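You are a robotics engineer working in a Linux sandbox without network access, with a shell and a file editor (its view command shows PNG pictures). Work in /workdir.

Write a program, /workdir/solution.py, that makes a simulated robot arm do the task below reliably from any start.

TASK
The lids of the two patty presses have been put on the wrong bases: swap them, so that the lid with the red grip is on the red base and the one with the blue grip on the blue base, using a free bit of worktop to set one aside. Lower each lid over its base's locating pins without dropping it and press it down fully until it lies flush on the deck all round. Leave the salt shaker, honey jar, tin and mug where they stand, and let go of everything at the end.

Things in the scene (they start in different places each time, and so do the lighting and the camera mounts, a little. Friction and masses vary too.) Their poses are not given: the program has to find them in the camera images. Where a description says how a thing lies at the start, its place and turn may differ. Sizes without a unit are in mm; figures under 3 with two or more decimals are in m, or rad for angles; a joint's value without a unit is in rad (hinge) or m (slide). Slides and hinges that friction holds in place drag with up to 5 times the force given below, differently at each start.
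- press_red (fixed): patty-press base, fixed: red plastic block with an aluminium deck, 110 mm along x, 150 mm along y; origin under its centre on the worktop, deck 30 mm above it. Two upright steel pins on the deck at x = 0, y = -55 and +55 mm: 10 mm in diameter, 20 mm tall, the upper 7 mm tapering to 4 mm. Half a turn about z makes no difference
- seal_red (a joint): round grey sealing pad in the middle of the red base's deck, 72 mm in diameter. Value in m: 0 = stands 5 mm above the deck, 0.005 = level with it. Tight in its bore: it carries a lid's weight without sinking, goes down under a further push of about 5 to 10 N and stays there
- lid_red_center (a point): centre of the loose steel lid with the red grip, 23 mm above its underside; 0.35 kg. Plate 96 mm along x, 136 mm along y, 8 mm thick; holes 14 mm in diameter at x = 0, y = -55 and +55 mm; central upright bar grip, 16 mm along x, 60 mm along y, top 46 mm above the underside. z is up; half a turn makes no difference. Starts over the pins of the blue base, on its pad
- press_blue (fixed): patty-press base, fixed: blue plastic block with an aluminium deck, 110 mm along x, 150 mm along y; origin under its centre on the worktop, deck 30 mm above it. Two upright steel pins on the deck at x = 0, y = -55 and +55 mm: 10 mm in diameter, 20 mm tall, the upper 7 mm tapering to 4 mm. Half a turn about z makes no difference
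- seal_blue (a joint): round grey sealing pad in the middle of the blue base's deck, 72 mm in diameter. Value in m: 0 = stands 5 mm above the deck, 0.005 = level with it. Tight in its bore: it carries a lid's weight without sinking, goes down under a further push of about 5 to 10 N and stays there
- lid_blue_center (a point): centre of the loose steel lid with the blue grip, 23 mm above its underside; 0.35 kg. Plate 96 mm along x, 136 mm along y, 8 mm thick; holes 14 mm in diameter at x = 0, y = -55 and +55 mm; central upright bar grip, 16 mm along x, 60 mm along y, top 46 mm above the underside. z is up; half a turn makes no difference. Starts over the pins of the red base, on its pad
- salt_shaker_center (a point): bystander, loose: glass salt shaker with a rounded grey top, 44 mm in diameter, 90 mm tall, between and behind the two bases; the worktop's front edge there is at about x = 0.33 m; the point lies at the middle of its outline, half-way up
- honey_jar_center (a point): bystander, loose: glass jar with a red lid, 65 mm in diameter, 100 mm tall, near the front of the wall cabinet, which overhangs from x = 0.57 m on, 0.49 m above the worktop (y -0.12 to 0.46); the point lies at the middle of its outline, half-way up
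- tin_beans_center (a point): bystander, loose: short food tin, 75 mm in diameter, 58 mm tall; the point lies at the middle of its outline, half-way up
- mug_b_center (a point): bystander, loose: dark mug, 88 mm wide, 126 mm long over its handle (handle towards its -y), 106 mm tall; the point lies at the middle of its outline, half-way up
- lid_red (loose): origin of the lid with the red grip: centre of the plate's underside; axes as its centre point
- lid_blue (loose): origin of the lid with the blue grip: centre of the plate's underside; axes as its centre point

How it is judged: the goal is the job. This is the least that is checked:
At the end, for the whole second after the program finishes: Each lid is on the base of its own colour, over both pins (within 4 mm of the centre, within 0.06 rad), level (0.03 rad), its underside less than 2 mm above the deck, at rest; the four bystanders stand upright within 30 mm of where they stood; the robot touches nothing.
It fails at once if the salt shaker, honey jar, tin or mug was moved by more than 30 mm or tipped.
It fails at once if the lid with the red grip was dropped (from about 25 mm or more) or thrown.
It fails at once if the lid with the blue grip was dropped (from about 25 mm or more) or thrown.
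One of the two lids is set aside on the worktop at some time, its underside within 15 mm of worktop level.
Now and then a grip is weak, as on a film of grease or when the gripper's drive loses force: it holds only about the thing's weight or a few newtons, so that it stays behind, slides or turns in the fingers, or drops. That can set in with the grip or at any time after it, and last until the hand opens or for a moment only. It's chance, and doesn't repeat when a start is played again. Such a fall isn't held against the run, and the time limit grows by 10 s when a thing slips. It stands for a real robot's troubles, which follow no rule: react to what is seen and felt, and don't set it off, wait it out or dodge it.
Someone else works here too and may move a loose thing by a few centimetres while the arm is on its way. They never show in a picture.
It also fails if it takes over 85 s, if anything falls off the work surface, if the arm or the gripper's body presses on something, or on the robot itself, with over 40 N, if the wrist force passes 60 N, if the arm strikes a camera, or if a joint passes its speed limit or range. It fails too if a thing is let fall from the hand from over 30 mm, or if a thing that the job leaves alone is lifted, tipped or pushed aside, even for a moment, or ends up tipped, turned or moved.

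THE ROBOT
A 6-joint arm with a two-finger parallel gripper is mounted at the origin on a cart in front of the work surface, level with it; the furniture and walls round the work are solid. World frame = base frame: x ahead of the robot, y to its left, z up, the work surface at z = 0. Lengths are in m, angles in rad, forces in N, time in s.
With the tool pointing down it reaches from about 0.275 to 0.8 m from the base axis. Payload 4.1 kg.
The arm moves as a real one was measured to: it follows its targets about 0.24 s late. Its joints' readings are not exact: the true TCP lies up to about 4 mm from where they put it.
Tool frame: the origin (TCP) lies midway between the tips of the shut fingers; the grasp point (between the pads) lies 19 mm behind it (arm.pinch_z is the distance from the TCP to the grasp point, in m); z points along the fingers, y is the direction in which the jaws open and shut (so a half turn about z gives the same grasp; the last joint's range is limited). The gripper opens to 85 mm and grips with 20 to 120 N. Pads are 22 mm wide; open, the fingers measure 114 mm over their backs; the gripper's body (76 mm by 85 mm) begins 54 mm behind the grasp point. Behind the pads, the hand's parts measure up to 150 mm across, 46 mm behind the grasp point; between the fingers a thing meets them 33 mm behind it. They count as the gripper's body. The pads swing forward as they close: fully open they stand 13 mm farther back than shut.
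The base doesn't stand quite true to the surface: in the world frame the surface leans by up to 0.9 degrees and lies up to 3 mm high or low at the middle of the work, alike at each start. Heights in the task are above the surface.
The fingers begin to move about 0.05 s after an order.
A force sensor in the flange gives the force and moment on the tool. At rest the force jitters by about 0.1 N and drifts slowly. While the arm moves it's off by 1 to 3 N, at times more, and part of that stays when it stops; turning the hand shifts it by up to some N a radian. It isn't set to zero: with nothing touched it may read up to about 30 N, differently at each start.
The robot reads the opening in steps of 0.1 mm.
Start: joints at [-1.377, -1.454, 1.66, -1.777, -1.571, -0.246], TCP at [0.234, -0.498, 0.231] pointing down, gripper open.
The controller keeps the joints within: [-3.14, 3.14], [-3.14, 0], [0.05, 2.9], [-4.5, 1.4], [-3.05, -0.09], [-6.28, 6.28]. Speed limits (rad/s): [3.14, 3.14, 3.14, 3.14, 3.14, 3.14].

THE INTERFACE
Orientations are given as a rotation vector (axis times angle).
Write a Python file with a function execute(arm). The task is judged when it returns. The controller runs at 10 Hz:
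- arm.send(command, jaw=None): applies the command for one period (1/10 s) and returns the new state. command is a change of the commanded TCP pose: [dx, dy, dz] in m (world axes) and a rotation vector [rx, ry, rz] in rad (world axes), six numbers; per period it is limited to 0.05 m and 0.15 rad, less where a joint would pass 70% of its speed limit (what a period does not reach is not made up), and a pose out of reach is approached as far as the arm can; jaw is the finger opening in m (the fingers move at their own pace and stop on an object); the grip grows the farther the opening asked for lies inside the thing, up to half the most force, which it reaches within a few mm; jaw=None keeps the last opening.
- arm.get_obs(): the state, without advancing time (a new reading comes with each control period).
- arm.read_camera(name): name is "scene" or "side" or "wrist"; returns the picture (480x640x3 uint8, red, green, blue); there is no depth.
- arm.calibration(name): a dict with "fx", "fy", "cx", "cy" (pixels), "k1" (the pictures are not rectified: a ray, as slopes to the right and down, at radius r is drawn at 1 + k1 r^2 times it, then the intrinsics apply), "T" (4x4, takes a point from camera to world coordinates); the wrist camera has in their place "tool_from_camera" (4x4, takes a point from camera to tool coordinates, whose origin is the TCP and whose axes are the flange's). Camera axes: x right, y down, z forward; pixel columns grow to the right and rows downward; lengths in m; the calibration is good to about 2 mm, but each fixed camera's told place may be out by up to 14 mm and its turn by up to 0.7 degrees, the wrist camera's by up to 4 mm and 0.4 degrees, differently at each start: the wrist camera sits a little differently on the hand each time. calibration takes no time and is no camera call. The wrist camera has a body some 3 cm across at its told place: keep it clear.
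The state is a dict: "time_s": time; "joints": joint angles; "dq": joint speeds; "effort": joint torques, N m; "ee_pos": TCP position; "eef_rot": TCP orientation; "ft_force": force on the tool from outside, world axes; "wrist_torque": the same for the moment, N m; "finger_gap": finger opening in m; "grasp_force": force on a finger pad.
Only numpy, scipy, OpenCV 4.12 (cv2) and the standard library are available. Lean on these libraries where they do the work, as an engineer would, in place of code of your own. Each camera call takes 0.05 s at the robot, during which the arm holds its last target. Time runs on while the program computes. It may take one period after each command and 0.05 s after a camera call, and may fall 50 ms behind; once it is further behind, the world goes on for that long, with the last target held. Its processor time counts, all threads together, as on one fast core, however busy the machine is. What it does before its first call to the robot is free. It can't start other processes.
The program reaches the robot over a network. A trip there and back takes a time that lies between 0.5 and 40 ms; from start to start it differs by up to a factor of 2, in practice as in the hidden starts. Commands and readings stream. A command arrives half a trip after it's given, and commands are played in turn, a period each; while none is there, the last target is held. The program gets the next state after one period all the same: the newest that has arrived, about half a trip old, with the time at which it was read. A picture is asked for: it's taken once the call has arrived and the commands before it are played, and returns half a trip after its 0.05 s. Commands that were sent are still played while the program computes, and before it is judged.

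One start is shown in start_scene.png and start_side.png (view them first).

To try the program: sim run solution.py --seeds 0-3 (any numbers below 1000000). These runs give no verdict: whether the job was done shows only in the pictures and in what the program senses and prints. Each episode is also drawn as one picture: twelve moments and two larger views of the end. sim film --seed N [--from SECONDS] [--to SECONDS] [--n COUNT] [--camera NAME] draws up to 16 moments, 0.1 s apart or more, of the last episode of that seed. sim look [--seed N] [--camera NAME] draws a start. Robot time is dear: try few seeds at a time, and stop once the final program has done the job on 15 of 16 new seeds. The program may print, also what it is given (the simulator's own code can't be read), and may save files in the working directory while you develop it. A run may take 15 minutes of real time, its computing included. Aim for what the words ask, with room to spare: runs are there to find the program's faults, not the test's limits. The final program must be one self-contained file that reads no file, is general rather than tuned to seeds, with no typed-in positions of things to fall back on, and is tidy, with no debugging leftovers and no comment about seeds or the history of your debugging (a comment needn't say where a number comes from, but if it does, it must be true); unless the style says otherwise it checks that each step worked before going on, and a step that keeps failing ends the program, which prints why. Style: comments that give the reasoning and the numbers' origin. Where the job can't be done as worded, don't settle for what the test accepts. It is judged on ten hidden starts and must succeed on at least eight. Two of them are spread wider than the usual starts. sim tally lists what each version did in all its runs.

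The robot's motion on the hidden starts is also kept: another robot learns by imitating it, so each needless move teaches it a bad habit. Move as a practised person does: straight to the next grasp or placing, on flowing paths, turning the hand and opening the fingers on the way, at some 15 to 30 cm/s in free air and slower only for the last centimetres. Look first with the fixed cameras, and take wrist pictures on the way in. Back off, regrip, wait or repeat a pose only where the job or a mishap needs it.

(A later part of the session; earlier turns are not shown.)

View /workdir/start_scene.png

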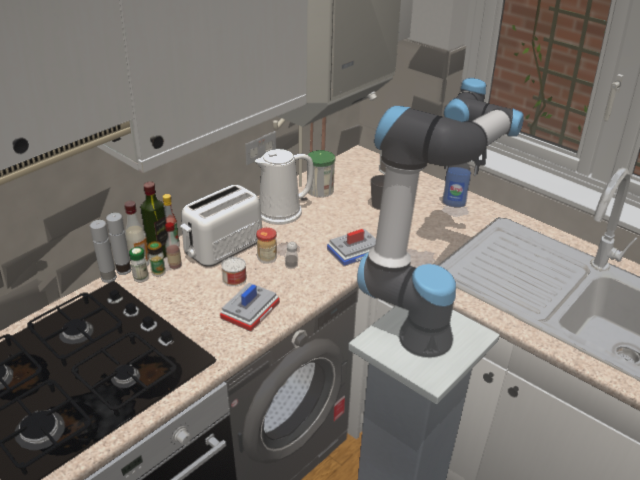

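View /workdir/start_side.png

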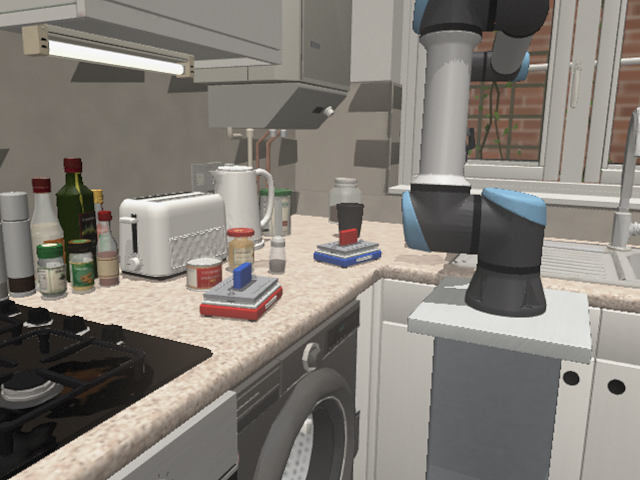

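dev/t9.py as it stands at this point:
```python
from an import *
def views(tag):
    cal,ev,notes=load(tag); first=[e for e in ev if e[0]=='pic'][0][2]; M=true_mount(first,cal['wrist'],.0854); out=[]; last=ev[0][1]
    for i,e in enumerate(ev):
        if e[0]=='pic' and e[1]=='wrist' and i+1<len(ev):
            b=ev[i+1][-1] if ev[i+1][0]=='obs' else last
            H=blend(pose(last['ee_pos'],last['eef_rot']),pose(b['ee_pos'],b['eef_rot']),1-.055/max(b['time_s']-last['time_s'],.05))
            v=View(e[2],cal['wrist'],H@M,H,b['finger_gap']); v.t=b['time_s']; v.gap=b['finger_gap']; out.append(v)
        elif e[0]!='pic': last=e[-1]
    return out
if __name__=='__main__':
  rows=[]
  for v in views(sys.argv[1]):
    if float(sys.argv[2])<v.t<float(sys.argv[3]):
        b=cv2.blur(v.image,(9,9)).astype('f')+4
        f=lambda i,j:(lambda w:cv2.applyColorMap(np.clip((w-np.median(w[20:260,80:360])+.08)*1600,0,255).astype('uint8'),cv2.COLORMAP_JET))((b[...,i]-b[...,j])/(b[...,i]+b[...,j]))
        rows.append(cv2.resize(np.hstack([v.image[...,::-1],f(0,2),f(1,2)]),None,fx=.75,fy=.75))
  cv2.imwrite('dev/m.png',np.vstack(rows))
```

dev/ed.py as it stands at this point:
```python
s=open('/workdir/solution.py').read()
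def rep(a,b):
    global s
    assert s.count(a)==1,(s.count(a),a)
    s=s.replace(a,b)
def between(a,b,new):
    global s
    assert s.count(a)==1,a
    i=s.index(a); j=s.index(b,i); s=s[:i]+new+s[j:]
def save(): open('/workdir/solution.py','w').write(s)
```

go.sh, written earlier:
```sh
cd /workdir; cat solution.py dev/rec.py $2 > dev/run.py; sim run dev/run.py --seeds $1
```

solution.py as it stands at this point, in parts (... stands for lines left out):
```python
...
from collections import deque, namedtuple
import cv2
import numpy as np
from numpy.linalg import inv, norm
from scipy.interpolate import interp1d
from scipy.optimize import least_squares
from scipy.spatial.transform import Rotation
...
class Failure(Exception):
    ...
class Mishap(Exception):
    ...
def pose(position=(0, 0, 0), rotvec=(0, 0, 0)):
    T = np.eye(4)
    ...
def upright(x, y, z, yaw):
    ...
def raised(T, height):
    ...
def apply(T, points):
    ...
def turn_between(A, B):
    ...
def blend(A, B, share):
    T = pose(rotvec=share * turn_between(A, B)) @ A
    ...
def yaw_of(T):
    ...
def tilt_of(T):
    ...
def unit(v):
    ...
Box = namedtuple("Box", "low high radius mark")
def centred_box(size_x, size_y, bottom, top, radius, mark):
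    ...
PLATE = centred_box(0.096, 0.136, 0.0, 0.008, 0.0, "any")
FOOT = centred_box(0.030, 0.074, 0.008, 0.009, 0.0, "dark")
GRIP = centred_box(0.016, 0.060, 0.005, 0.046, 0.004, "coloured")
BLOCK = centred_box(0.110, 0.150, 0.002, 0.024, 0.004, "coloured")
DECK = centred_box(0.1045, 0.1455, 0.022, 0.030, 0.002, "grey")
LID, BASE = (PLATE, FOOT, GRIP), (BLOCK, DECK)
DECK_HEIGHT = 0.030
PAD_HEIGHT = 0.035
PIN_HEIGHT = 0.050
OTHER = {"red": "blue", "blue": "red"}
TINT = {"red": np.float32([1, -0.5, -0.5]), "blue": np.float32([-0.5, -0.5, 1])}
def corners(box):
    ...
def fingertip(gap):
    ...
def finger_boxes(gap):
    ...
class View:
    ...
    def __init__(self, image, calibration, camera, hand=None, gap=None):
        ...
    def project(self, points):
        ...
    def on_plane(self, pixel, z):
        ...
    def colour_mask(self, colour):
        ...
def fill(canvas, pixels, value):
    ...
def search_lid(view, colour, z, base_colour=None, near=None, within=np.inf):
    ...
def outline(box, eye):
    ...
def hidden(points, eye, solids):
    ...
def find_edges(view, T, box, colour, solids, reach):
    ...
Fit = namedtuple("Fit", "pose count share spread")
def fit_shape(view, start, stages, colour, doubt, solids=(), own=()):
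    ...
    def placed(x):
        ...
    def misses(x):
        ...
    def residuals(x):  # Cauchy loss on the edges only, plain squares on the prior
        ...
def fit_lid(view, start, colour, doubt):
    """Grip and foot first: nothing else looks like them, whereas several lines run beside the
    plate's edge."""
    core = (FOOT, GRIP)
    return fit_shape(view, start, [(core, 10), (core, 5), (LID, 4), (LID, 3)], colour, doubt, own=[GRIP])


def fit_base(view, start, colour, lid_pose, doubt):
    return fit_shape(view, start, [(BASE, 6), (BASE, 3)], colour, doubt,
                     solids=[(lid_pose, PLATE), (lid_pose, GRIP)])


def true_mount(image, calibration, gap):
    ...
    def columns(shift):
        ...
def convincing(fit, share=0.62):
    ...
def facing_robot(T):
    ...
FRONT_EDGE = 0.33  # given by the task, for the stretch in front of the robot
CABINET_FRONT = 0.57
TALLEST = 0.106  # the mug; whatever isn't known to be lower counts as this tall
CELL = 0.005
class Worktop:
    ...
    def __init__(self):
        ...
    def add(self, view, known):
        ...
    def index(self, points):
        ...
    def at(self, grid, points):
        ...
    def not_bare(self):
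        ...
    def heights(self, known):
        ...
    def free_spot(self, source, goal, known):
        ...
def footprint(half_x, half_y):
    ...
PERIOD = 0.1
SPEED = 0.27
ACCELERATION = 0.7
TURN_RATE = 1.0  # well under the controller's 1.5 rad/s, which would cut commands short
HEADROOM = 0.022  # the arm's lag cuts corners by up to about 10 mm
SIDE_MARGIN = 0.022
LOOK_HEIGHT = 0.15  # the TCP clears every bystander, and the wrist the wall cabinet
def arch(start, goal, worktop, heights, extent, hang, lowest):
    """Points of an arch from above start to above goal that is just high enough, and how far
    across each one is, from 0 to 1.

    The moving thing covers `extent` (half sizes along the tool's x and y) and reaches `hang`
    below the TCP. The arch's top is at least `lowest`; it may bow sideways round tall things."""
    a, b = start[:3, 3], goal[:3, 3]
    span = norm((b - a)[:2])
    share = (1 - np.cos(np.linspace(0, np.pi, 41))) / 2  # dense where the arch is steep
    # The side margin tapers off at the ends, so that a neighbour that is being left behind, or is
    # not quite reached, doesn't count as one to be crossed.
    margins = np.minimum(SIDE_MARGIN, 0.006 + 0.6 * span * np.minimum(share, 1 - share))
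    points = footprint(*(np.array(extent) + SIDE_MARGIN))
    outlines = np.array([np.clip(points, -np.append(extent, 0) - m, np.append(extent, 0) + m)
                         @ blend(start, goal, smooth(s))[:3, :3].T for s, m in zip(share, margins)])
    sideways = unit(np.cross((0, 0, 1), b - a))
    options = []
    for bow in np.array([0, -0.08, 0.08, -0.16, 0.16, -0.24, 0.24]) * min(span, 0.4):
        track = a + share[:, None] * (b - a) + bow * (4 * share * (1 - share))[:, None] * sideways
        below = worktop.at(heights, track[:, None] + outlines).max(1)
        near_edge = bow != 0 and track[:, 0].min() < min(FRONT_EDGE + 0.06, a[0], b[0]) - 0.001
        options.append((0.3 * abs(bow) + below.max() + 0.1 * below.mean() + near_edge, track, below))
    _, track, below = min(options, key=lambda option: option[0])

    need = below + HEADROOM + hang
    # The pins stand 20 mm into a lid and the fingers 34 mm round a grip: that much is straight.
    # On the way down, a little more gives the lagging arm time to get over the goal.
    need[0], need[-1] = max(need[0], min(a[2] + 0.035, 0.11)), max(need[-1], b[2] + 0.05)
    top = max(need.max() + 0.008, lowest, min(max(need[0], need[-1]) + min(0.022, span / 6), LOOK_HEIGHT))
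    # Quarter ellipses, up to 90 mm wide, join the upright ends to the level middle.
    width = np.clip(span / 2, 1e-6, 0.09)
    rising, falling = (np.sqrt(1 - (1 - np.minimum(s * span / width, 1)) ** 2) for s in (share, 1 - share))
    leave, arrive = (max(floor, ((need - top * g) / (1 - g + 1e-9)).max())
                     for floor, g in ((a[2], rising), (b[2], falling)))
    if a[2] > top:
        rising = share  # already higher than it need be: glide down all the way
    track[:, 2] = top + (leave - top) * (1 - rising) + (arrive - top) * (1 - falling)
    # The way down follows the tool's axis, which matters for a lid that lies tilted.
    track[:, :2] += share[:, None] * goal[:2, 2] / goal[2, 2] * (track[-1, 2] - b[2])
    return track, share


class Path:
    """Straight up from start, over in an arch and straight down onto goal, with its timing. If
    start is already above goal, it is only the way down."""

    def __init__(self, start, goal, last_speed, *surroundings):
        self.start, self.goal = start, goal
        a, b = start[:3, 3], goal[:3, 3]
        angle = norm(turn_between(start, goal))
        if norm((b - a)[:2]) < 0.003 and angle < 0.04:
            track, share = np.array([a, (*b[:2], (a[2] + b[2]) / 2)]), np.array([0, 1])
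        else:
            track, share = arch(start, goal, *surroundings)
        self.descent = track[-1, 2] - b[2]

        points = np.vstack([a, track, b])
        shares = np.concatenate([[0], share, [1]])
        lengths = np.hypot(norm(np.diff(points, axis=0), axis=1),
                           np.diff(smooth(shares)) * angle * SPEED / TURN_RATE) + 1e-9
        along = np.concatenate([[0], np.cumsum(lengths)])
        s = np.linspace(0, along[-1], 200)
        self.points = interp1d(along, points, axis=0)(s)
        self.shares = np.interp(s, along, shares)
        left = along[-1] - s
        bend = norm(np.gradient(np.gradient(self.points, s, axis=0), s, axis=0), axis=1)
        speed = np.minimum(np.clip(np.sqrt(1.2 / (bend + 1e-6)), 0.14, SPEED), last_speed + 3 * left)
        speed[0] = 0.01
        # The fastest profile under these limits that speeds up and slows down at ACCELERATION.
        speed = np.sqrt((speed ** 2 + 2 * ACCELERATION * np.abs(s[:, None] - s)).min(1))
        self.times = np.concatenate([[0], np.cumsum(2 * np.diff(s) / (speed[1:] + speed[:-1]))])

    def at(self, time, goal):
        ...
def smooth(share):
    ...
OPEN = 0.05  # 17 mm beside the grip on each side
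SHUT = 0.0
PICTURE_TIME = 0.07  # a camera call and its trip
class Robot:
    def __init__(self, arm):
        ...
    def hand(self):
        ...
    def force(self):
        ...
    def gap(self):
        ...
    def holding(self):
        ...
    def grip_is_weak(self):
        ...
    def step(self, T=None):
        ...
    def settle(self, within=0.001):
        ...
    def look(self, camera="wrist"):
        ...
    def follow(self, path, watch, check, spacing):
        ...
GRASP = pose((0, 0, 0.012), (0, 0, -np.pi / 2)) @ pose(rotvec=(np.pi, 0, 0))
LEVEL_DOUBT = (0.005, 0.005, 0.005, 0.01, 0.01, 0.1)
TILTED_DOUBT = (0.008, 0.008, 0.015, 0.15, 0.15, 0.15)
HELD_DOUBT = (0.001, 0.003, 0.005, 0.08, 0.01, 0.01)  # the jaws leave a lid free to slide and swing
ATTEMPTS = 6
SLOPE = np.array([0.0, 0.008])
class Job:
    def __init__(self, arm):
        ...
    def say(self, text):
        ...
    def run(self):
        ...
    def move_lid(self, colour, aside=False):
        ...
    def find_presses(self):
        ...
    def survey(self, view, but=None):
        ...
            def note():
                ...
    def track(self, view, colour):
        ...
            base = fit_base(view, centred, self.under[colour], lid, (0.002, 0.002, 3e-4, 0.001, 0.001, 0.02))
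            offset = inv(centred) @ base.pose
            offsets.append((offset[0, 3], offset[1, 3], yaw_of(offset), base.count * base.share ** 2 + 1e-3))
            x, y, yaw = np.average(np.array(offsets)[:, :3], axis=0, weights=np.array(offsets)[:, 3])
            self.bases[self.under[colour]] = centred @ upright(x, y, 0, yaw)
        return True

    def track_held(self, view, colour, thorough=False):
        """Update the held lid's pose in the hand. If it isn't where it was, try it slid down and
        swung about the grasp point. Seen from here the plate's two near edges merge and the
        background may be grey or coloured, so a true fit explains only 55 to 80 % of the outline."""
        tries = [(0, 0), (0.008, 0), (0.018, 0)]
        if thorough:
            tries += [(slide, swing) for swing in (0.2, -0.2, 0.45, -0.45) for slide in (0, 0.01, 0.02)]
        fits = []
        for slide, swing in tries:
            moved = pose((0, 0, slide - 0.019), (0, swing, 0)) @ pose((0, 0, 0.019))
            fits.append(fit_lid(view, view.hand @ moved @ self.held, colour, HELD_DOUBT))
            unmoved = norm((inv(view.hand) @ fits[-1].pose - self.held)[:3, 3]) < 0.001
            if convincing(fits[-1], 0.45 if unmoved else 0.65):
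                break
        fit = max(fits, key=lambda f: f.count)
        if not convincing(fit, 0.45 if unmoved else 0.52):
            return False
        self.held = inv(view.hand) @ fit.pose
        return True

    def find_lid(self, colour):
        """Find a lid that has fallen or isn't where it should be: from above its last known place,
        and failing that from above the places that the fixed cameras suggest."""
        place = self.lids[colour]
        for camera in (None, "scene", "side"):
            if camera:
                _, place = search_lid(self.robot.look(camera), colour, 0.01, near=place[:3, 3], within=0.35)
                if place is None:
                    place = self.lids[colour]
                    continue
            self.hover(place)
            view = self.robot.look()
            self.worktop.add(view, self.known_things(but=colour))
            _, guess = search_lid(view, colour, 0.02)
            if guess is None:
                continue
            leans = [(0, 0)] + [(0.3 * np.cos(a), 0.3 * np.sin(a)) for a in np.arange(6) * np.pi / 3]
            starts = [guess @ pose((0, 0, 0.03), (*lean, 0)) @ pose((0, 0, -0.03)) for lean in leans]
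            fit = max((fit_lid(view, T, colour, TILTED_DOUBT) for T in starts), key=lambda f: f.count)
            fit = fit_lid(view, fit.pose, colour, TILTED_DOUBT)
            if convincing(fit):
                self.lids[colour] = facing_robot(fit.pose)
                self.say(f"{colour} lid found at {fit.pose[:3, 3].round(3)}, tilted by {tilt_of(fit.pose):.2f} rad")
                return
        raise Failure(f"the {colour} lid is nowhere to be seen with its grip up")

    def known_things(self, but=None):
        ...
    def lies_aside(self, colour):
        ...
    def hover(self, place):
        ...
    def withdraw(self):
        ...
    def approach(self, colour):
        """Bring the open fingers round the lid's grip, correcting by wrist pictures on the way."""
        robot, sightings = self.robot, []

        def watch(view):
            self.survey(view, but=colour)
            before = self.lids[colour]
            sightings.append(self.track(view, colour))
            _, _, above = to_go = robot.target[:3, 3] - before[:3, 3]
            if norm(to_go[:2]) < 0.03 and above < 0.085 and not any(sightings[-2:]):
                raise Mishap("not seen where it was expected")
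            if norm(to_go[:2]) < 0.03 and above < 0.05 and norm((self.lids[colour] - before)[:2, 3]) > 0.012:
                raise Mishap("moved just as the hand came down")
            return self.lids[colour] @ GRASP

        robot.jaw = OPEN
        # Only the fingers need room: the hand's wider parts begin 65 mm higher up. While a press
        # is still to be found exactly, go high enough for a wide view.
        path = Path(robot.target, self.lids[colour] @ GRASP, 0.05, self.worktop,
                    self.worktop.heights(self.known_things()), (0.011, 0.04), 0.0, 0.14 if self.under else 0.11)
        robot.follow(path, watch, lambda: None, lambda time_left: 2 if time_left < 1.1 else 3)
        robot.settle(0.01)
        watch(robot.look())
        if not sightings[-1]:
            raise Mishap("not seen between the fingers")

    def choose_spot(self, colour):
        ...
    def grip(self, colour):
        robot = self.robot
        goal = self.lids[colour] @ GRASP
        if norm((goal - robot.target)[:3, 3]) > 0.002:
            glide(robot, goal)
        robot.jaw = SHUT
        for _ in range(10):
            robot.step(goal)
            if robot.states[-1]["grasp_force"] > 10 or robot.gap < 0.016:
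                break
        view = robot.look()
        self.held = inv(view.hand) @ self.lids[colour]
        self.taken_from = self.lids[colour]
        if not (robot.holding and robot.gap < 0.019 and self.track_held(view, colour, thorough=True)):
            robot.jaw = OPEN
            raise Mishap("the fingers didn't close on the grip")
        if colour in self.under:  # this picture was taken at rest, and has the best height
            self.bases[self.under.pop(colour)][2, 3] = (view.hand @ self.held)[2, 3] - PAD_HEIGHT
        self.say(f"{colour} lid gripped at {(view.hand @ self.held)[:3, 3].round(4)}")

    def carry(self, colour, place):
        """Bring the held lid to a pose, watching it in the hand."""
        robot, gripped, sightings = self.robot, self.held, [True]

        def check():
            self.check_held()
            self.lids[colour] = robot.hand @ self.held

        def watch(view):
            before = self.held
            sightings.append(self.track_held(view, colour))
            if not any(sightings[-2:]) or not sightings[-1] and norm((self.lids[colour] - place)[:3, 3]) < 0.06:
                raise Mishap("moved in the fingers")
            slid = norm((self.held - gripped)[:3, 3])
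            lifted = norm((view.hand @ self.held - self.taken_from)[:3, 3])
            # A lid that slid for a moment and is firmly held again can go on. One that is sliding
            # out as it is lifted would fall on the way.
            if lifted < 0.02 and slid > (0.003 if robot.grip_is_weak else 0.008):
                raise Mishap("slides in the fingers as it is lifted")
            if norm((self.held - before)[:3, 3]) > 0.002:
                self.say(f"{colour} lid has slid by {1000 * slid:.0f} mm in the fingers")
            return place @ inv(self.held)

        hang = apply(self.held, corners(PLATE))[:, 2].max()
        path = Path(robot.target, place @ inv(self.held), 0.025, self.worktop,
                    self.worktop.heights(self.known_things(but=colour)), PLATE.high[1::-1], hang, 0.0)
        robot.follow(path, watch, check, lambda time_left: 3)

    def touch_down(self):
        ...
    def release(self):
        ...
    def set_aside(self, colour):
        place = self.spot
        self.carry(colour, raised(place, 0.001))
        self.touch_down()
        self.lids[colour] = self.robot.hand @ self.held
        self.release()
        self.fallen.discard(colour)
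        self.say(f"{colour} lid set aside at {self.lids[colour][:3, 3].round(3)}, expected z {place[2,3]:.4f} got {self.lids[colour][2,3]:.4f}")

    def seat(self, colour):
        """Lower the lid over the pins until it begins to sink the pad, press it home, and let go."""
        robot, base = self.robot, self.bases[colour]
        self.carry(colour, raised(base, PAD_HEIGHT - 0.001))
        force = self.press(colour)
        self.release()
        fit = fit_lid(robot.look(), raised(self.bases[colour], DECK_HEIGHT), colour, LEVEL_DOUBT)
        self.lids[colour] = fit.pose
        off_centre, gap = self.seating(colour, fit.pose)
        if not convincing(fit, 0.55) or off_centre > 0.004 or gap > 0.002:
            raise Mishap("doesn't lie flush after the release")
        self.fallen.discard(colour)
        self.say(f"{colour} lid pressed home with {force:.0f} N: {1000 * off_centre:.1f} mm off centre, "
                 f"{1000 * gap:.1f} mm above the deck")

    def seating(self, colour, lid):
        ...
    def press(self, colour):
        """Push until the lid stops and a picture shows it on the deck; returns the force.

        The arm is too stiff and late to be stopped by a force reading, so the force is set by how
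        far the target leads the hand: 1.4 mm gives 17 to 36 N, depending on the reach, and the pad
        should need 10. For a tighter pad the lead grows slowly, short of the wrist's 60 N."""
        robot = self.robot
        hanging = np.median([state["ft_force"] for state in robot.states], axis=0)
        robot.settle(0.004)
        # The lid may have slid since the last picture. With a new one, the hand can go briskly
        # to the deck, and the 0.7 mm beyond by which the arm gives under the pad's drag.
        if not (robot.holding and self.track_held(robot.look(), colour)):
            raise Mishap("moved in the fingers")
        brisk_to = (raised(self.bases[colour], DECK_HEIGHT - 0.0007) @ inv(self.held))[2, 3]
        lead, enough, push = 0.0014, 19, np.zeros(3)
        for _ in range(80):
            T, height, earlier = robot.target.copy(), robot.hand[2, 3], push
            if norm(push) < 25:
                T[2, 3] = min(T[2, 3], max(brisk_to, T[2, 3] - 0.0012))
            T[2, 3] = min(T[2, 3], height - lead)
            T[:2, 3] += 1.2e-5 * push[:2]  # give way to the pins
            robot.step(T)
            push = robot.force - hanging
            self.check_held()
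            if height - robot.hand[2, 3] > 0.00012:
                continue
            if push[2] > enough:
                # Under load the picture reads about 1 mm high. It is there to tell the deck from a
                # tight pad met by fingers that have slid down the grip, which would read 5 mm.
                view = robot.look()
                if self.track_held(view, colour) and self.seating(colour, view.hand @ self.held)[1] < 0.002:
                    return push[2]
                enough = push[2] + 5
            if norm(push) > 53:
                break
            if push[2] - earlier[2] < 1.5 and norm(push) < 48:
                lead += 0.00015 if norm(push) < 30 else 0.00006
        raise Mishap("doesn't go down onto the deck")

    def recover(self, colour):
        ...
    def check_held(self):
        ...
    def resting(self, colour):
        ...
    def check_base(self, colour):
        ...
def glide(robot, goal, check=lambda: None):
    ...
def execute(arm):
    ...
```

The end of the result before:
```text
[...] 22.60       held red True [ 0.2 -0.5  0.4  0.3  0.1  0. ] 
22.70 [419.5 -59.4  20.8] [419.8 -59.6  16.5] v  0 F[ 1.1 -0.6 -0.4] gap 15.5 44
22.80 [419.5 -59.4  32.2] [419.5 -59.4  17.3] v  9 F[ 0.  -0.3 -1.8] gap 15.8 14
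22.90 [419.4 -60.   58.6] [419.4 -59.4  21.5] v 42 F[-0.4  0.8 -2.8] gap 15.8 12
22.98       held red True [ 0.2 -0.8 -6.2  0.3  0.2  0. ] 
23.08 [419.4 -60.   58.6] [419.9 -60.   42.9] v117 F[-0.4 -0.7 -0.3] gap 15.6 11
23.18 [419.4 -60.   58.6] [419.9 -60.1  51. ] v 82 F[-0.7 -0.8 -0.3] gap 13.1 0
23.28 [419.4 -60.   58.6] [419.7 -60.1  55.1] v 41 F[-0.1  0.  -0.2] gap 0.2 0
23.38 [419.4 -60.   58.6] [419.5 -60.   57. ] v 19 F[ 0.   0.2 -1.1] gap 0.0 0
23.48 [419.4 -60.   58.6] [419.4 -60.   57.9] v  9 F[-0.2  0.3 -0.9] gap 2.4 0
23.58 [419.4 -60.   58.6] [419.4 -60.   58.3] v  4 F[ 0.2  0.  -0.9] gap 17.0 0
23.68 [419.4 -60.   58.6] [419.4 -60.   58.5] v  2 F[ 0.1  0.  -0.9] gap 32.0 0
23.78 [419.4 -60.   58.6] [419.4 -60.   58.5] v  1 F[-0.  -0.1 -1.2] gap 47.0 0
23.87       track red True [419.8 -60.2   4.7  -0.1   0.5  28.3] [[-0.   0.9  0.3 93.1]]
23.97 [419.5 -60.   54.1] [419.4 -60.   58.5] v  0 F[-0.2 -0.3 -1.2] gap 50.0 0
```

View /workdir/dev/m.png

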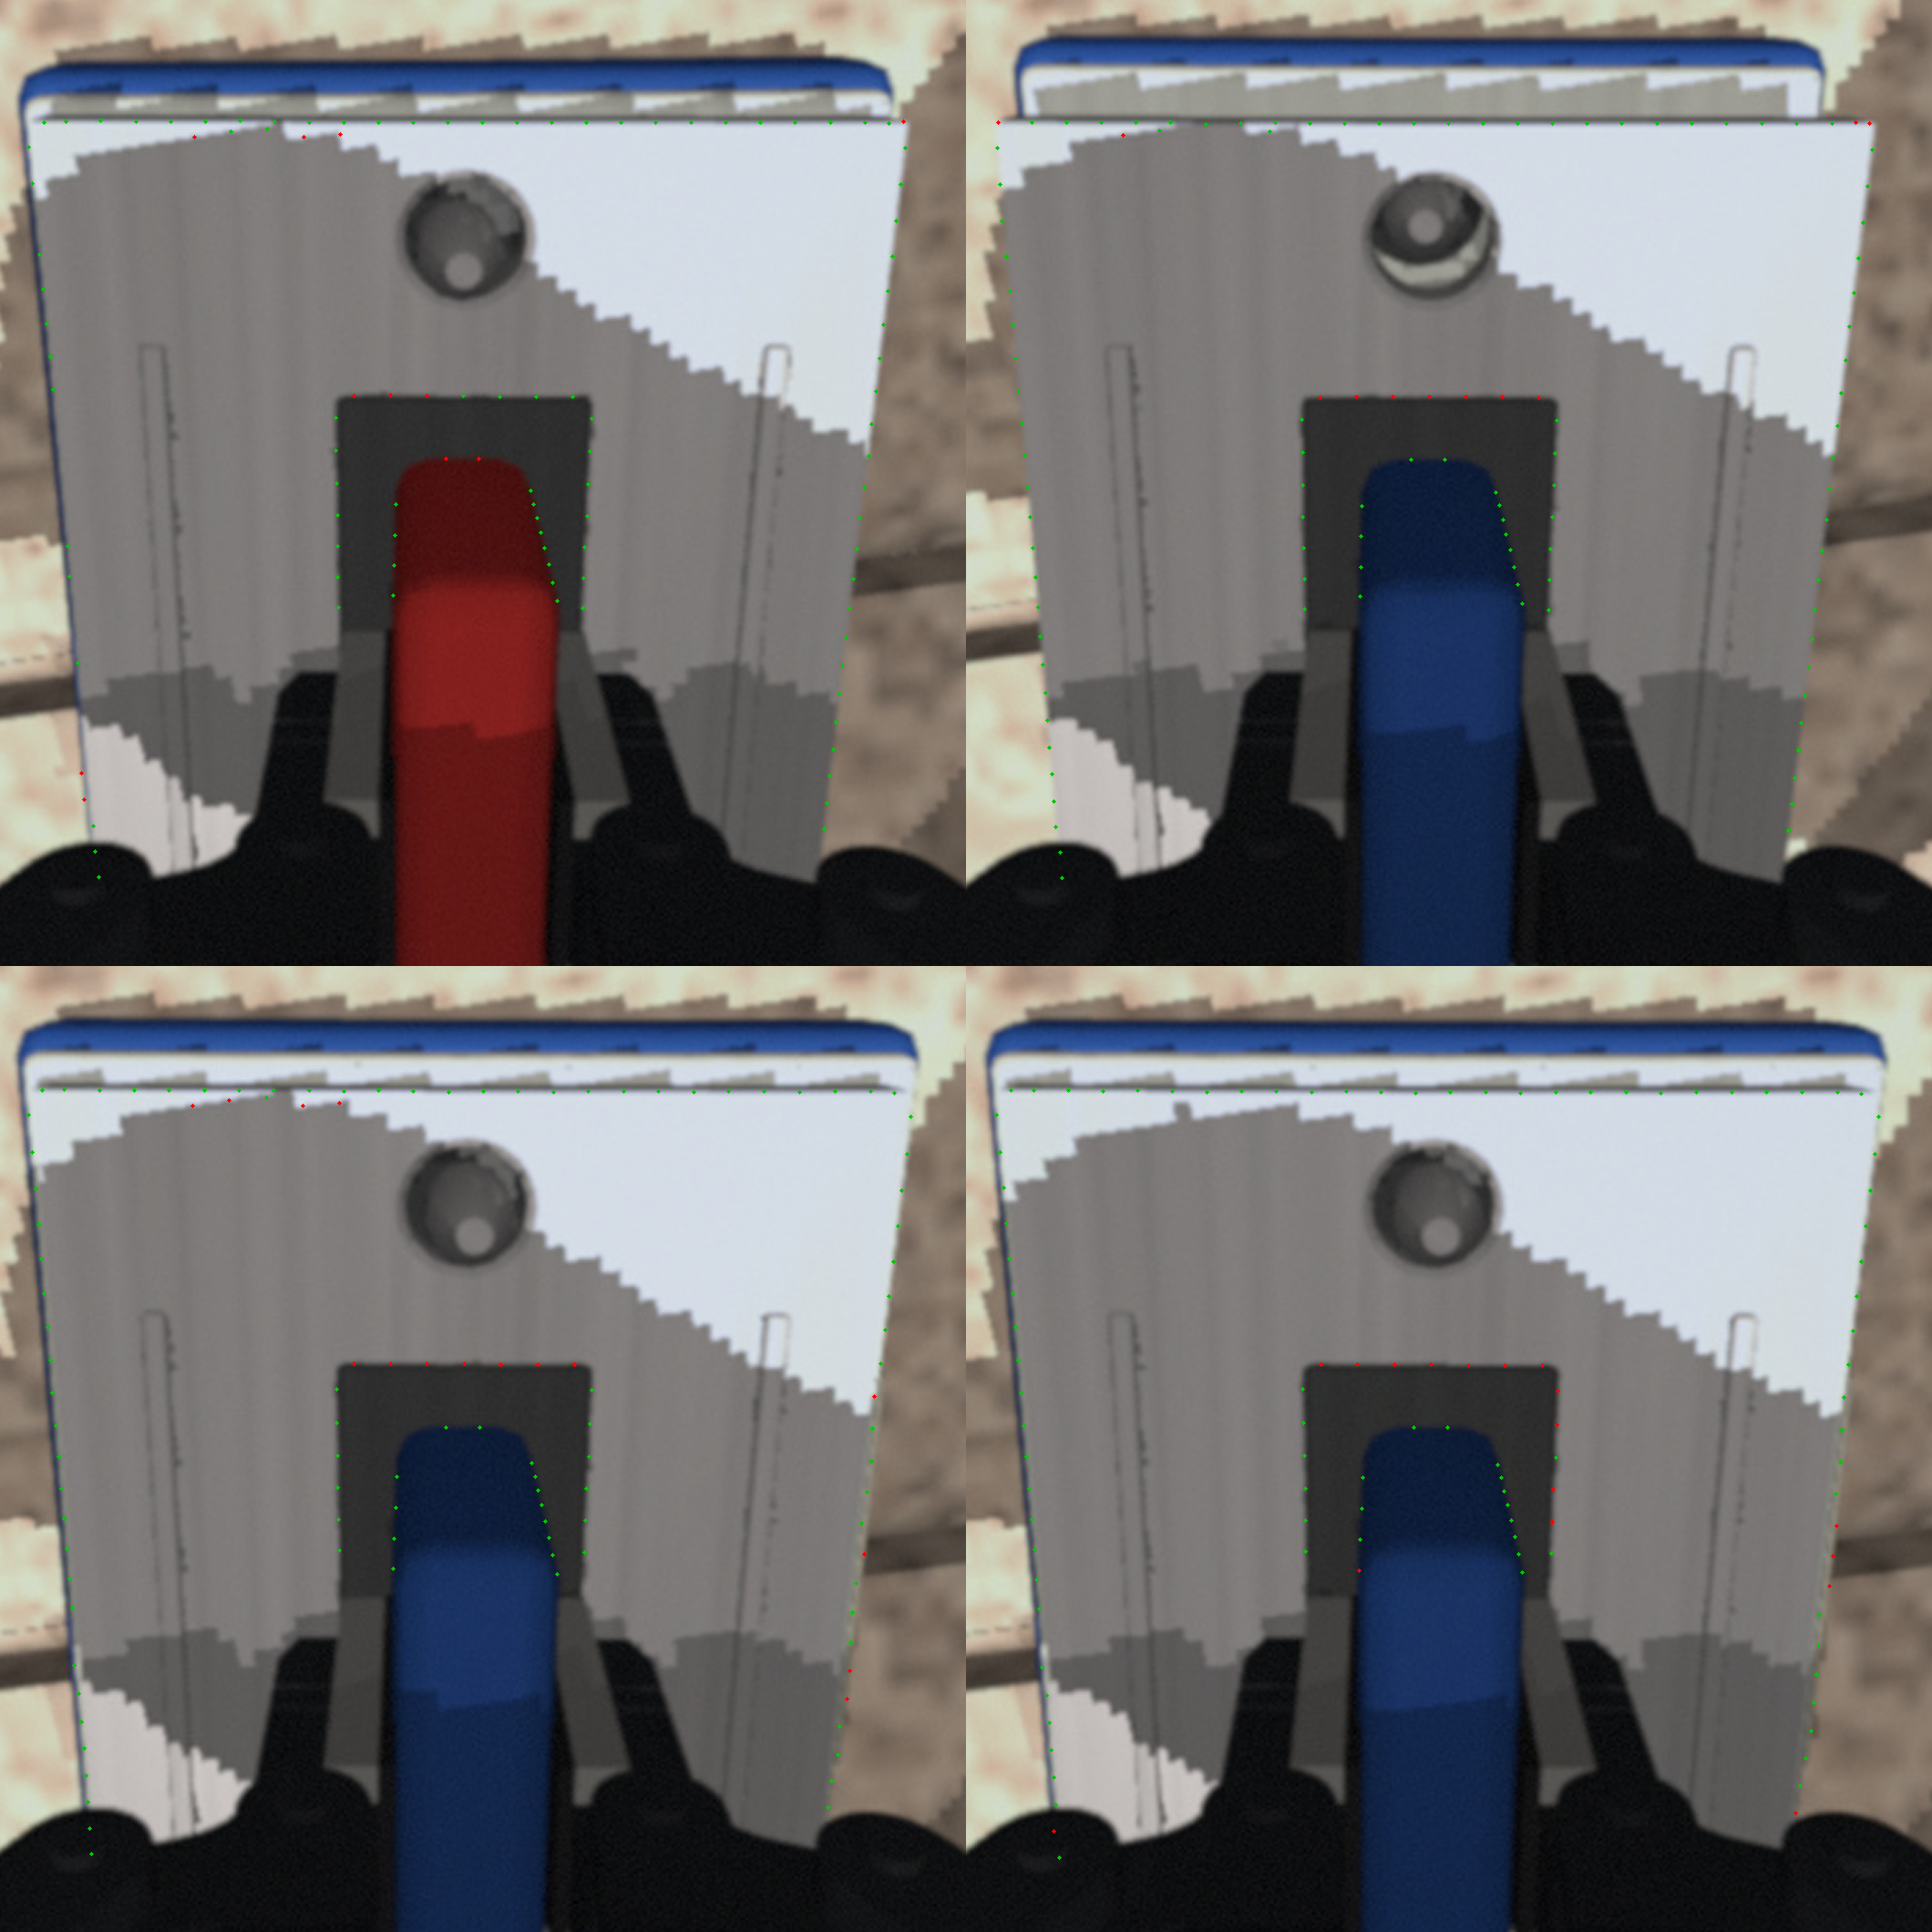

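```bash
cd /workdir; cat > dev/t14.py <<'E'
from t9 import *
for tag in sys.argv[1:]:
    V={round(v.t,3):v for v in views(tag)}; rows=[]
    for n in load(tag)[2]:
        if n[0]=='held' and round(n[1],3) in V:
            v=V[round(n[1],3)]; T=v.hand@inv(GRASP)@n[4]; c=(FOOT,GRIP)
            f=fit_shape(v,T,[(c,10),(c,5),(c,3)],n[2],(0.001,0.003,0.005,0.003,0.003,0.003),own=[GRIP])
            g=fit_shape(v,v.hand@inv(GRASP),[(c,10),(c,5),(c,3)],n[2],(0.001,0.003,0.005,0.003,0.003,0.003),own=[GRIP])
            rows.append((v.hand[2,3]*1e3,n[4][2,3]*1e3,(GRASP@inv(v.hand)@f.pose)[2,3]*1e3,(GRASP@inv(v.hand)@g.pose)[2,3]*1e3,g.count))
    print(tag); print(np.array(rows).T[:,:36])
E
python3 dev/t14.py 632650 664204 423592 692619
```

```text
632650
[[ 54.2  60.9 101.1 115.   97.4  50.1  50.2  57.5 102.6 125.8 127.3 127.4 126.2 104.5  70.2  58.2  50.1  18.2  24.5  79.5 116.5 119.9 101.1  64.7  52.2  45.3  45.2  45.2  45.1  45.1  44.9  44.9  45.1  45.6  44.8  44.7]
 [  1.8   0.6   0.6   0.4   0.5   0.6  -0.8  -0.4  -0.4  -0.4  -0.5  -0.1  -0.5  -0.4  -0.5  -0.6   1.3  -0.4  -0.5  -0.5  -0.6  -0.6  -0.6  -0.5  -0.9   1.4   1.5   1.6   1.6   1.6   1.8   1.7   0.5   0.    2.1   2.2]
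 [  0.8   0.3   0.2   0.1   0.1   0.1  -0.9  -0.8  -0.9  -0.8  -0.7  -0.5  -0.8  -0.9  -0.9  -0.8   0.1  -1.   -0.9  -0.9  -1.   -1.   -1.1  -1.   -1.   -0.8  -0.1  -0.5  -0.6  -0.5  -0.4  -0.5  -0.1  -0.4  -0.1   0. ]
 [  0.2   0.2   0.2   0.2   0.3   0.2  -0.8  -0.8  -0.9  -0.8  -0.7  -0.8  -0.8  -0.9  -0.9  -0.8  -0.8  -1.   -0.9  -0.9  -0.9  -0.9  -0.9  -0.9  -1.   -0.9  -1.   -1.   -1.   -1.   -0.9  -1.   -0.6  -0.5  -1.   -1. ]
 [ 33.   33.   33.   33.   33.   33.   33.   33.   33.   33.   33.   33.   33.   33.   33.   33.   33.   33.   33.   33.   33.   33.   33.   33.   33.   33.   33.   32.   33.   33.   32.   32.   33.   33.   32.   31. ]]
664204
[[ 55.2  61.4  99.4 113.  114.  111.7  79.2  36.9  50.1  56.8 103.5 124.8 126.1 126.  125.9 126.  120.4  88.3  57.6  50.5  51.   51.3  50.9  16.7  24.2  77.5 116.6 120.3 104.4  68.3  51.   44.4]
 [ -1.3  -1.2  -1.2  -1.1  -1.   -0.9  -1.   -1.2  -0.7  -1.4  -1.4  -1.2  -1.1  -1.2  -1.3  -1.4  -1.4  -1.5  -1.5  -0.5  -1.7  -1.1  -1.2  -0.6  -0.7  -0.5  -0.4  -0.5  -0.7  -0.7  -0.7  -0.9]
 [ -1.1  -1.2  -1.   -0.9  -1.3  -1.   -1.   -1.   -1.1  -2.2  -2.1  -1.9  -1.8  -1.9  -1.7  -1.8  -1.8  -1.8  -1.8  -1.7  -2.3  -2.2  -2.3  -0.3  -0.6  -0.6  -0.5  -0.1  -0.5  -0.2  -0.2  -0.3]
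 [ -1.1  -1.2  -1.1  -1.   -1.5  -1.1  -1.1  -1.1  -1.3  -1.1  -1.3  -1.2  -1.2  -1.4  -1.   -1.1  -1.2  -1.3  -1.4  -1.8  -2.3  -2.2  -2.2  -0.3  -0.6  -0.6  -0.6  -0.2  -0.4  -0.1  -0.2  -0.3]
 [ 33.   34.   34.   33.   32.   33.   33.   33.   34.   33.   32.   33.   34.   33.   34.   34.   34.   34.   34.   34.   35.   35.   35.   33.   32.   32.   33.   34.   33.   33.   33.   34. ]]
423592
[[ 54.4  60.8  93.3  98.5  74.4  36.   49.9  56.7  49.9  57.6 112.1 146.4 149.3 149.2 127.   78.9  54.7  49.1  17.5  24.   70.   93.3  91.3  65.9  50.5  45.3]
 [ -0.9  -1.   -0.8  -0.8  -0.6  -0.6  -0.7  -6.6  -0.5  -0.4  -0.6  -0.4  -0.5  -0.5  -0.4  -0.6  -1.2  -0.7  -0.3  -0.3  -0.5  -0.5  -0.6  -0.3  -0.1   0.4]
 [ -1.6  -1.7  -1.7  -1.7  -1.6  -1.7  -1.   -7.7  -1.2  -1.2  -1.2  -1.2  -1.3  -1.3  -1.3  -1.3  -1.3  -1.2  -1.4  -1.5  -1.5  -1.3  -1.3  -1.4  -1.3  -1. ]
 [ -1.7  -1.7  -1.8  -1.8  -1.7  -1.8  -1.1  -7.7  -1.2  -1.2  -1.3  -1.3  -1.4  -1.3  -1.4  -1.4  -1.4  -1.2  -1.5  -1.5  -1.5  -1.4  -1.4  -1.4  -1.4  -1.3]
 [ 36.   37.   37.   37.   37.   37.   36.   41.   36.   36.   36.   36.   36.   36.   37.   36.   37.   36.   37.   37.   37.   37.   37.   37.   37.   37. ]]
692619
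[[ 54.8  62.4 115.1 146.  142.4  90.8  41.8  50.3  57.2 110.6 145.5 149.1 149.3 140.8  94.4  55.2  49.   18.2  24.7  78.4 117.4 116.1  81.8  53.2  46. ]
 [ -1.1  -1.1  -1.1  -1.   -0.9  -1.1  -1.1  -0.1   0.3   0.   -0.1  -0.3  -0.1  -0.3  -0.2  -0.1   1.1  -0.7  -0.4  -0.8  -0.8  -0.9  -1.   -0.4   0.3]
 [ -1.2  -1.1  -1.2  -1.3  -1.2  -1.1  -0.5   0.3  -0.    0.   -0.1  -0.6  -0.3  -0.3  -0.4  -0.2  -0.5  -1.1  -0.3  -0.8  -1.   -0.8  -1.6  -0.5  -0.8]
 [ -1.2  -1.2  -1.3  -1.3  -1.3  -1.2  -0.6  -0.3  -0.5  -0.3  -0.3  -0.7  -0.5  -0.4  -0.5  -0.5  -0.6  -1.2  -0.7  -1.   -1.   -0.8  -1.1  -0.9  -0.8]
 [ 34.   34.   33.   34.   34.   33.   32.   34.   34.   34.   34.   34.   31.   33.   33.   34.   33.   32.   34.   33.   34.   33.   34.   34.   32. ]]
```

```bash
cd /workdir; cat > dev/e6.py <<'E'
from ed import *
rep('''def fit_base(''','''def fit_grip(view, start, colour):
    """Only the position, from grip and foot, or None. Close to the deck this is the steadier
    measure: in bright light the plate merges with the deck, and then seems up to 2 mm too high."""
    core = (FOOT, GRIP)
    fit = fit_shape(view, start, [(core, 10), (core, 5), (core, 3)], colour,
                    (0.001, 0.003, 0.005, 1e-5, 1e-5, 1e-5), own=[GRIP])
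    return fit.pose if fit.count >= 22 and fit.share >= 0.65 else None


def fit_base(''')
between('    def track_held(','    def find_lid','''    def track_held(self, view, colour, thorough=False):
        """Update the held lid's pose in the hand; False if the picture doesn't show it."""
        seen = fit_grip(view, view.hand @ self.held, colour)
        if seen is not None:
            x, y, z = (inv(view.hand @ self.held) @ seen)[:3, 3]
            if np.hypot(x, y) < 0.001:  # a swing of 0.04 rad would shift the foot by that much
                self.held = raised(self.held, z)
                return True
        # It has slid a long way or swung about the grasp point, which takes the whole outline.
        tries = [(0, 0), (0.008, 0), (0.018, 0)]
        if thorough:
            tries += [(slide, swing) for swing in (0.2, -0.2, 0.45, -0.45) for slide in (0, 0.01, 0.02)]
        fits = []
        for slide, swing in tries:
            moved = pose((0, 0, slide - 0.019), (0, swing, 0)) @ pose((0, 0, 0.019))
            fits.append(fit_lid(view, view.hand @ moved @ self.held, colour, HELD_DOUBT))
            if convincing(fits[-1], 0.75):
                break
        fit = max(fits, key=lambda f: f.count)
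        if not convincing(fit, 0.58):
            return False
        seen = fit_grip(view, fit.pose, colour)
        self.held = inv(view.hand) @ (fit.pose if seen is None else seen)
        return True

''')
rep('''        self.held = inv(view.hand) @ self.lids[colour]
        self.taken_from = self.lids[colour]
''','''        seen = fit_grip(view, self.lids[colour], colour)  # the jaws may have shifted it a little
        self.taken_from = self.lids[colour] if seen is None else seen
        self.held = inv(view.hand) @ self.taken_from
''')
between("        fit = fit_lid(robot.look(), raised(self.bases","        self.fallen.discard(colour)\n        self.say(f\"{colour} lid pressed",'''        self.lids[colour] = raised(base, DECK_HEIGHT)
        seen = fit_grip(robot.look(), self.lids[colour], colour)
        off_centre, gap = (np.inf, np.inf) if seen is None else self.seating(colour, seen)
        if off_centre > 0.004 or gap > 0.002:
            raise Mishap("doesn't lie flush after the release")
''')
between("                # Under load the picture reads","                view = robot.look()","                # The stop may also be a tight pad, met by fingers that have slid down the grip.\n")
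rep("[1] < 0.002:","[1] < 0.0015:")
rep("DECK_HEIGHT - 0.0007)","DECK_HEIGHT - 0.0006)")
rep("the 0.7 mm beyond","the 0.6 mm beyond")
rep('''start is already above goal, it is only the way down."""

    def __init__(self, start, goal, last_speed, *surroundings):''','''start is already above goal, to within slack, it is only the way down."""

    def __init__(self, start, goal, slack, last_speed, *surroundings):''')
rep("< 0.003 and angle < 0.04:","< slack and angle < 10 * slack:")
rep("@ GRASP, 0.05, self.worktop","@ GRASP, 0.012, 0.05, self.worktop")
rep("inv(self.held), 0.025, self.worktop","inv(self.held), 0.003, 0.025, self.worktop")
save()
E
python3 dev/e6.py; sed -i 's/a\[4\].copy()/a[5].copy()/' dev/rec.py
cat >> dev/an.py <<'E'
def travel(tag):
    "kinematic check of each press: hand height at first pad contact and at the stop"
    ev=load(tag)[1]; S=[(e[3],e[2]) for e in ev if e[0]=='send']; out=[]
    for i in range(1,len(S)):
        if S[i][1]==OPEN and S[i-1][1]==SHUT and S[i-1][0]['finger_gap']>.01:
            z=np.array([s[0]['ee_pos'][2] for s in S[:i]])*1e3; F=np.array([s[0]['ft_force'][2] for s in S[:i]]); k=np.where(z>z[-1]+14)[0][-1]
            F=F-np.median(F[k-3:k+1]); c=k+np.where(F[k:]<4)[0][-1]
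            if c+1<len(z): out.append('z %.1f travel %.1f..%.1f drag %.0f end %.0f t %.1f'%(z[-1],z[c+1]-z[-1],z[c]-z[-1],np.median(F[c+1:]),F[-1],S[i][0]['time_s']-S[c][0]['time_s']))
    print(tag,' | '.join(out))
if __name__=='__main__' and sys.argv[1]=='k':
    for t in sys.argv[2:]: travel(t)
E
bash dev/go.sh 8,11,12,13,14,15 dev/short.py | grep -v drawn | tee dev/out.txt; python3 dev/an.py k $(grep -o 'tag [0-9]*' dev/out.txt | cut -c5-)
```

```text
seed 8: ran (24.88 s, 0.35 s of it while the program computed)
  peaks (forces smoothed over 0.04 s; joint_speed as a share of its limit): {'wrist_N': 20.87, 'joint_speed': 0.29}
  printed:
    tag 632650
      5.1 s  blue lid gripped at [0.4293 0.2536 0.0425]
      8.2 s  blue lid set aside at [0.41  0.07  0.006], expected z 0.0056 got 0.0056
     11.2 s  red lid gripped at [ 0.4601 -0.2017  0.0375]
     15.8 s  red lid pressed home with 20 N: 0.8 mm off centre, 0.3 mm above the deck
     18.5 s  blue lid gripped at [0.4104 0.0701 0.0053]
     22.4 s  blue lid pressed home with 21 N: 0.6 mm off centre, 0.4 mm above the deck
     23.6 s  done: both lids lie flush on their own bases
seed 11: ran (24.87 s, 0.56 s of it while the program computed)
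  peaks (forces smoothed over 0.04 s; joint_speed as a share of its limit): {'wrist_N': 20.44, 'joint_speed': 0.37}
  printed:
    tag 671507
      4.2 s  red lid gripped at [ 0.4279 -0.0898  0.0381]
      7.0 s  red lid set aside at [ 0.53  -0.17   0.002], expected z 0.0026 got 0.0023
      9.0 s  blue lid: not seen where it was expected
     11.2 s  blue lid gripped at [0.4549 0.1938 0.0417]
     14.9 s  blue lid pressed home with 21 N: 0.5 mm off centre, 0.5 mm above the deck
     17.5 s  red lid gripped at [ 0.5301 -0.17    0.0023]
     22.4 s  red lid pressed home with 21 N: 0.5 mm off centre, -0.1 mm above the deck
     23.6 s  done: both lids lie flush on their own bases
seed 12: ran (28.27 s, 0.38 s of it while the program computed)
  peaks (forces smoothed over 0.04 s; joint_speed as a share of its limit): {'wrist_N': 22.02, 'joint_speed': 0.38}
  printed:
    tag 382344
      5.4 s  red lid gripped at [0.4649 0.2797 0.0426]
      6.2 s  red lid has slid by 5 mm in the fingers
     10.0 s  red lid set aside at [ 0.42  -0.12   0.004], expected z 0.0051 got 0.0036
     12.9 s  blue lid gripped at [ 0.3876 -0.3472  0.0365]
     18.3 s  blue lid pressed home with 20 N: 0.4 mm off centre, 0.2 mm above the deck
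     21.8 s  red lid gripped at [ 0.4203 -0.1195  0.0031]
     25.6 s  red lid pressed home with 21 N: 0.6 mm off centre, 0.4 mm above the deck
     26.9 s  done: both lids lie flush on their own bases
seed 13: ran (26.02 s, 0.3 s of it while the program computed)
  peaks (forces smoothed over 0.04 s; joint_speed as a share of its limit): {'wrist_N': 20.08, 'joint_speed': 0.39}
  printed:
    tag 525182
      5.2 s  red lid gripped at [0.47   0.3237 0.0432]
      8.7 s  red lid set aside at [0.45  0.12  0.006], expected z 0.0075 got 0.0060
     11.8 s  blue lid gripped at [ 0.4467 -0.1972  0.0378]
     16.8 s  blue lid pressed home with 20 N: 0.5 mm off centre, 0.3 mm above the deck
     19.4 s  red lid gripped at [0.4504 0.1199 0.0059]
     23.5 s  red lid pressed home with 20 N: 0.6 mm off centre, 0.2 mm above the deck
     24.7 s  done: both lids lie flush on their own bases
seed 14: ran (24.49 s, 0.43 s of it while the program computed)
  peaks (forces smoothed over 0.04 s; joint_speed as a share of its limit): {'wrist_N': 23.5, 'joint_speed': 0.32}
  printed:
    tag 498720
      5.3 s  red lid gripped at [0.408  0.2603 0.043 ]
      8.4 s  red lid set aside at [0.39  0.08  0.007], expected z 0.0069 got 0.0068
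     11.3 s  blue lid gripped at [ 0.4998 -0.1194  0.0385]
     15.6 s  blue lid pressed home with 23 N: 0.5 mm off centre, 0.3 mm above the deck
     18.2 s  red lid gripped at [0.3904 0.0797 0.0061]
     22.0 s  red lid pressed home with 21 N: 0.5 mm off centre, 0.3 mm above the deck
     23.2 s  done: both lids lie flush on their own bases
seed 15: ran (28.62 s, 0.59 s of it while the program computed)
  peaks (forces smoothed over 0.04 s; joint_speed as a share of its limit): {'wrist_N': 20.1, 'joint_speed': 0.39}
  printed:
    tag 744610
      4.1 s  blue lid: not seen where it was expected
      6.3 s  blue lid gripped at [0.472  0.2423 0.043 ]
      9.4 s  blue lid set aside at [0.4   0.08  0.006], expected z 0.0063 got 0.0064
     11.8 s  red lid: not seen where it was expected
     13.8 s  red lid gripped at [ 0.4435 -0.3118  0.0375]
     19.0 s  red lid pressed home with 20 N: 0.5 mm off centre, -0.4 mm above the deck
     21.7 s  blue lid gripped at [0.4003 0.0798 0.0065]
     26.1 s  blue lid pressed home with 21 N: 0.3 mm off centre, -0.5 mm above the deck
     27.3 s  done: both lids lie flush on their own bases
6 run
632650 z 17.4 travel 0.0..0.2 drag 6 end 6 t 0.2 | z 50.1 travel 5.1..7.2 drag 12 end 20 t 1.3 | z 45.2 travel 5.0..7.7 drag 12 end 21 t 1.2
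671507 z 44.5 travel 4.8..7.4 drag 12 end 20 t 1.1 | z 48.3 travel 5.0..6.3 drag 13 end 21 t 1.4
382344 z 21.1 travel 0.0..0.2 drag 4 end 4 t 0.2 | z 50.2 travel 5.0..5.3 drag 12 end 20 t 1.2 | z 44.9 travel 5.0..6.1 drag 13 end 21 t 1.3
525182 z 18.7 travel 0.0..0.1 drag 6 end 6 t 0.2 | z 50.8 travel 5.1..8.2 drag 13 end 20 t 1.4 | z 45.8 travel 5.0..6.5 drag 12 end 20 t 1.2
498720 z 18.8 travel 0.0..0.2 drag 6 end 6 t 0.2 | z 51.0 travel 4.8..6.4 drag 12 end 23 t 1.2 | z 46.7 travel 4.9..7.8 drag 12 end 21 t 1.2
744610 z 18.2 travel 0.0..0.2 drag 6 end 6 t 0.2 | z 49.7 travel 5.0..7.1 drag 12 end 20 t 1.4 | z 44.3 travel 4.8..6.2 drag 13 end 21 t 1.2
```

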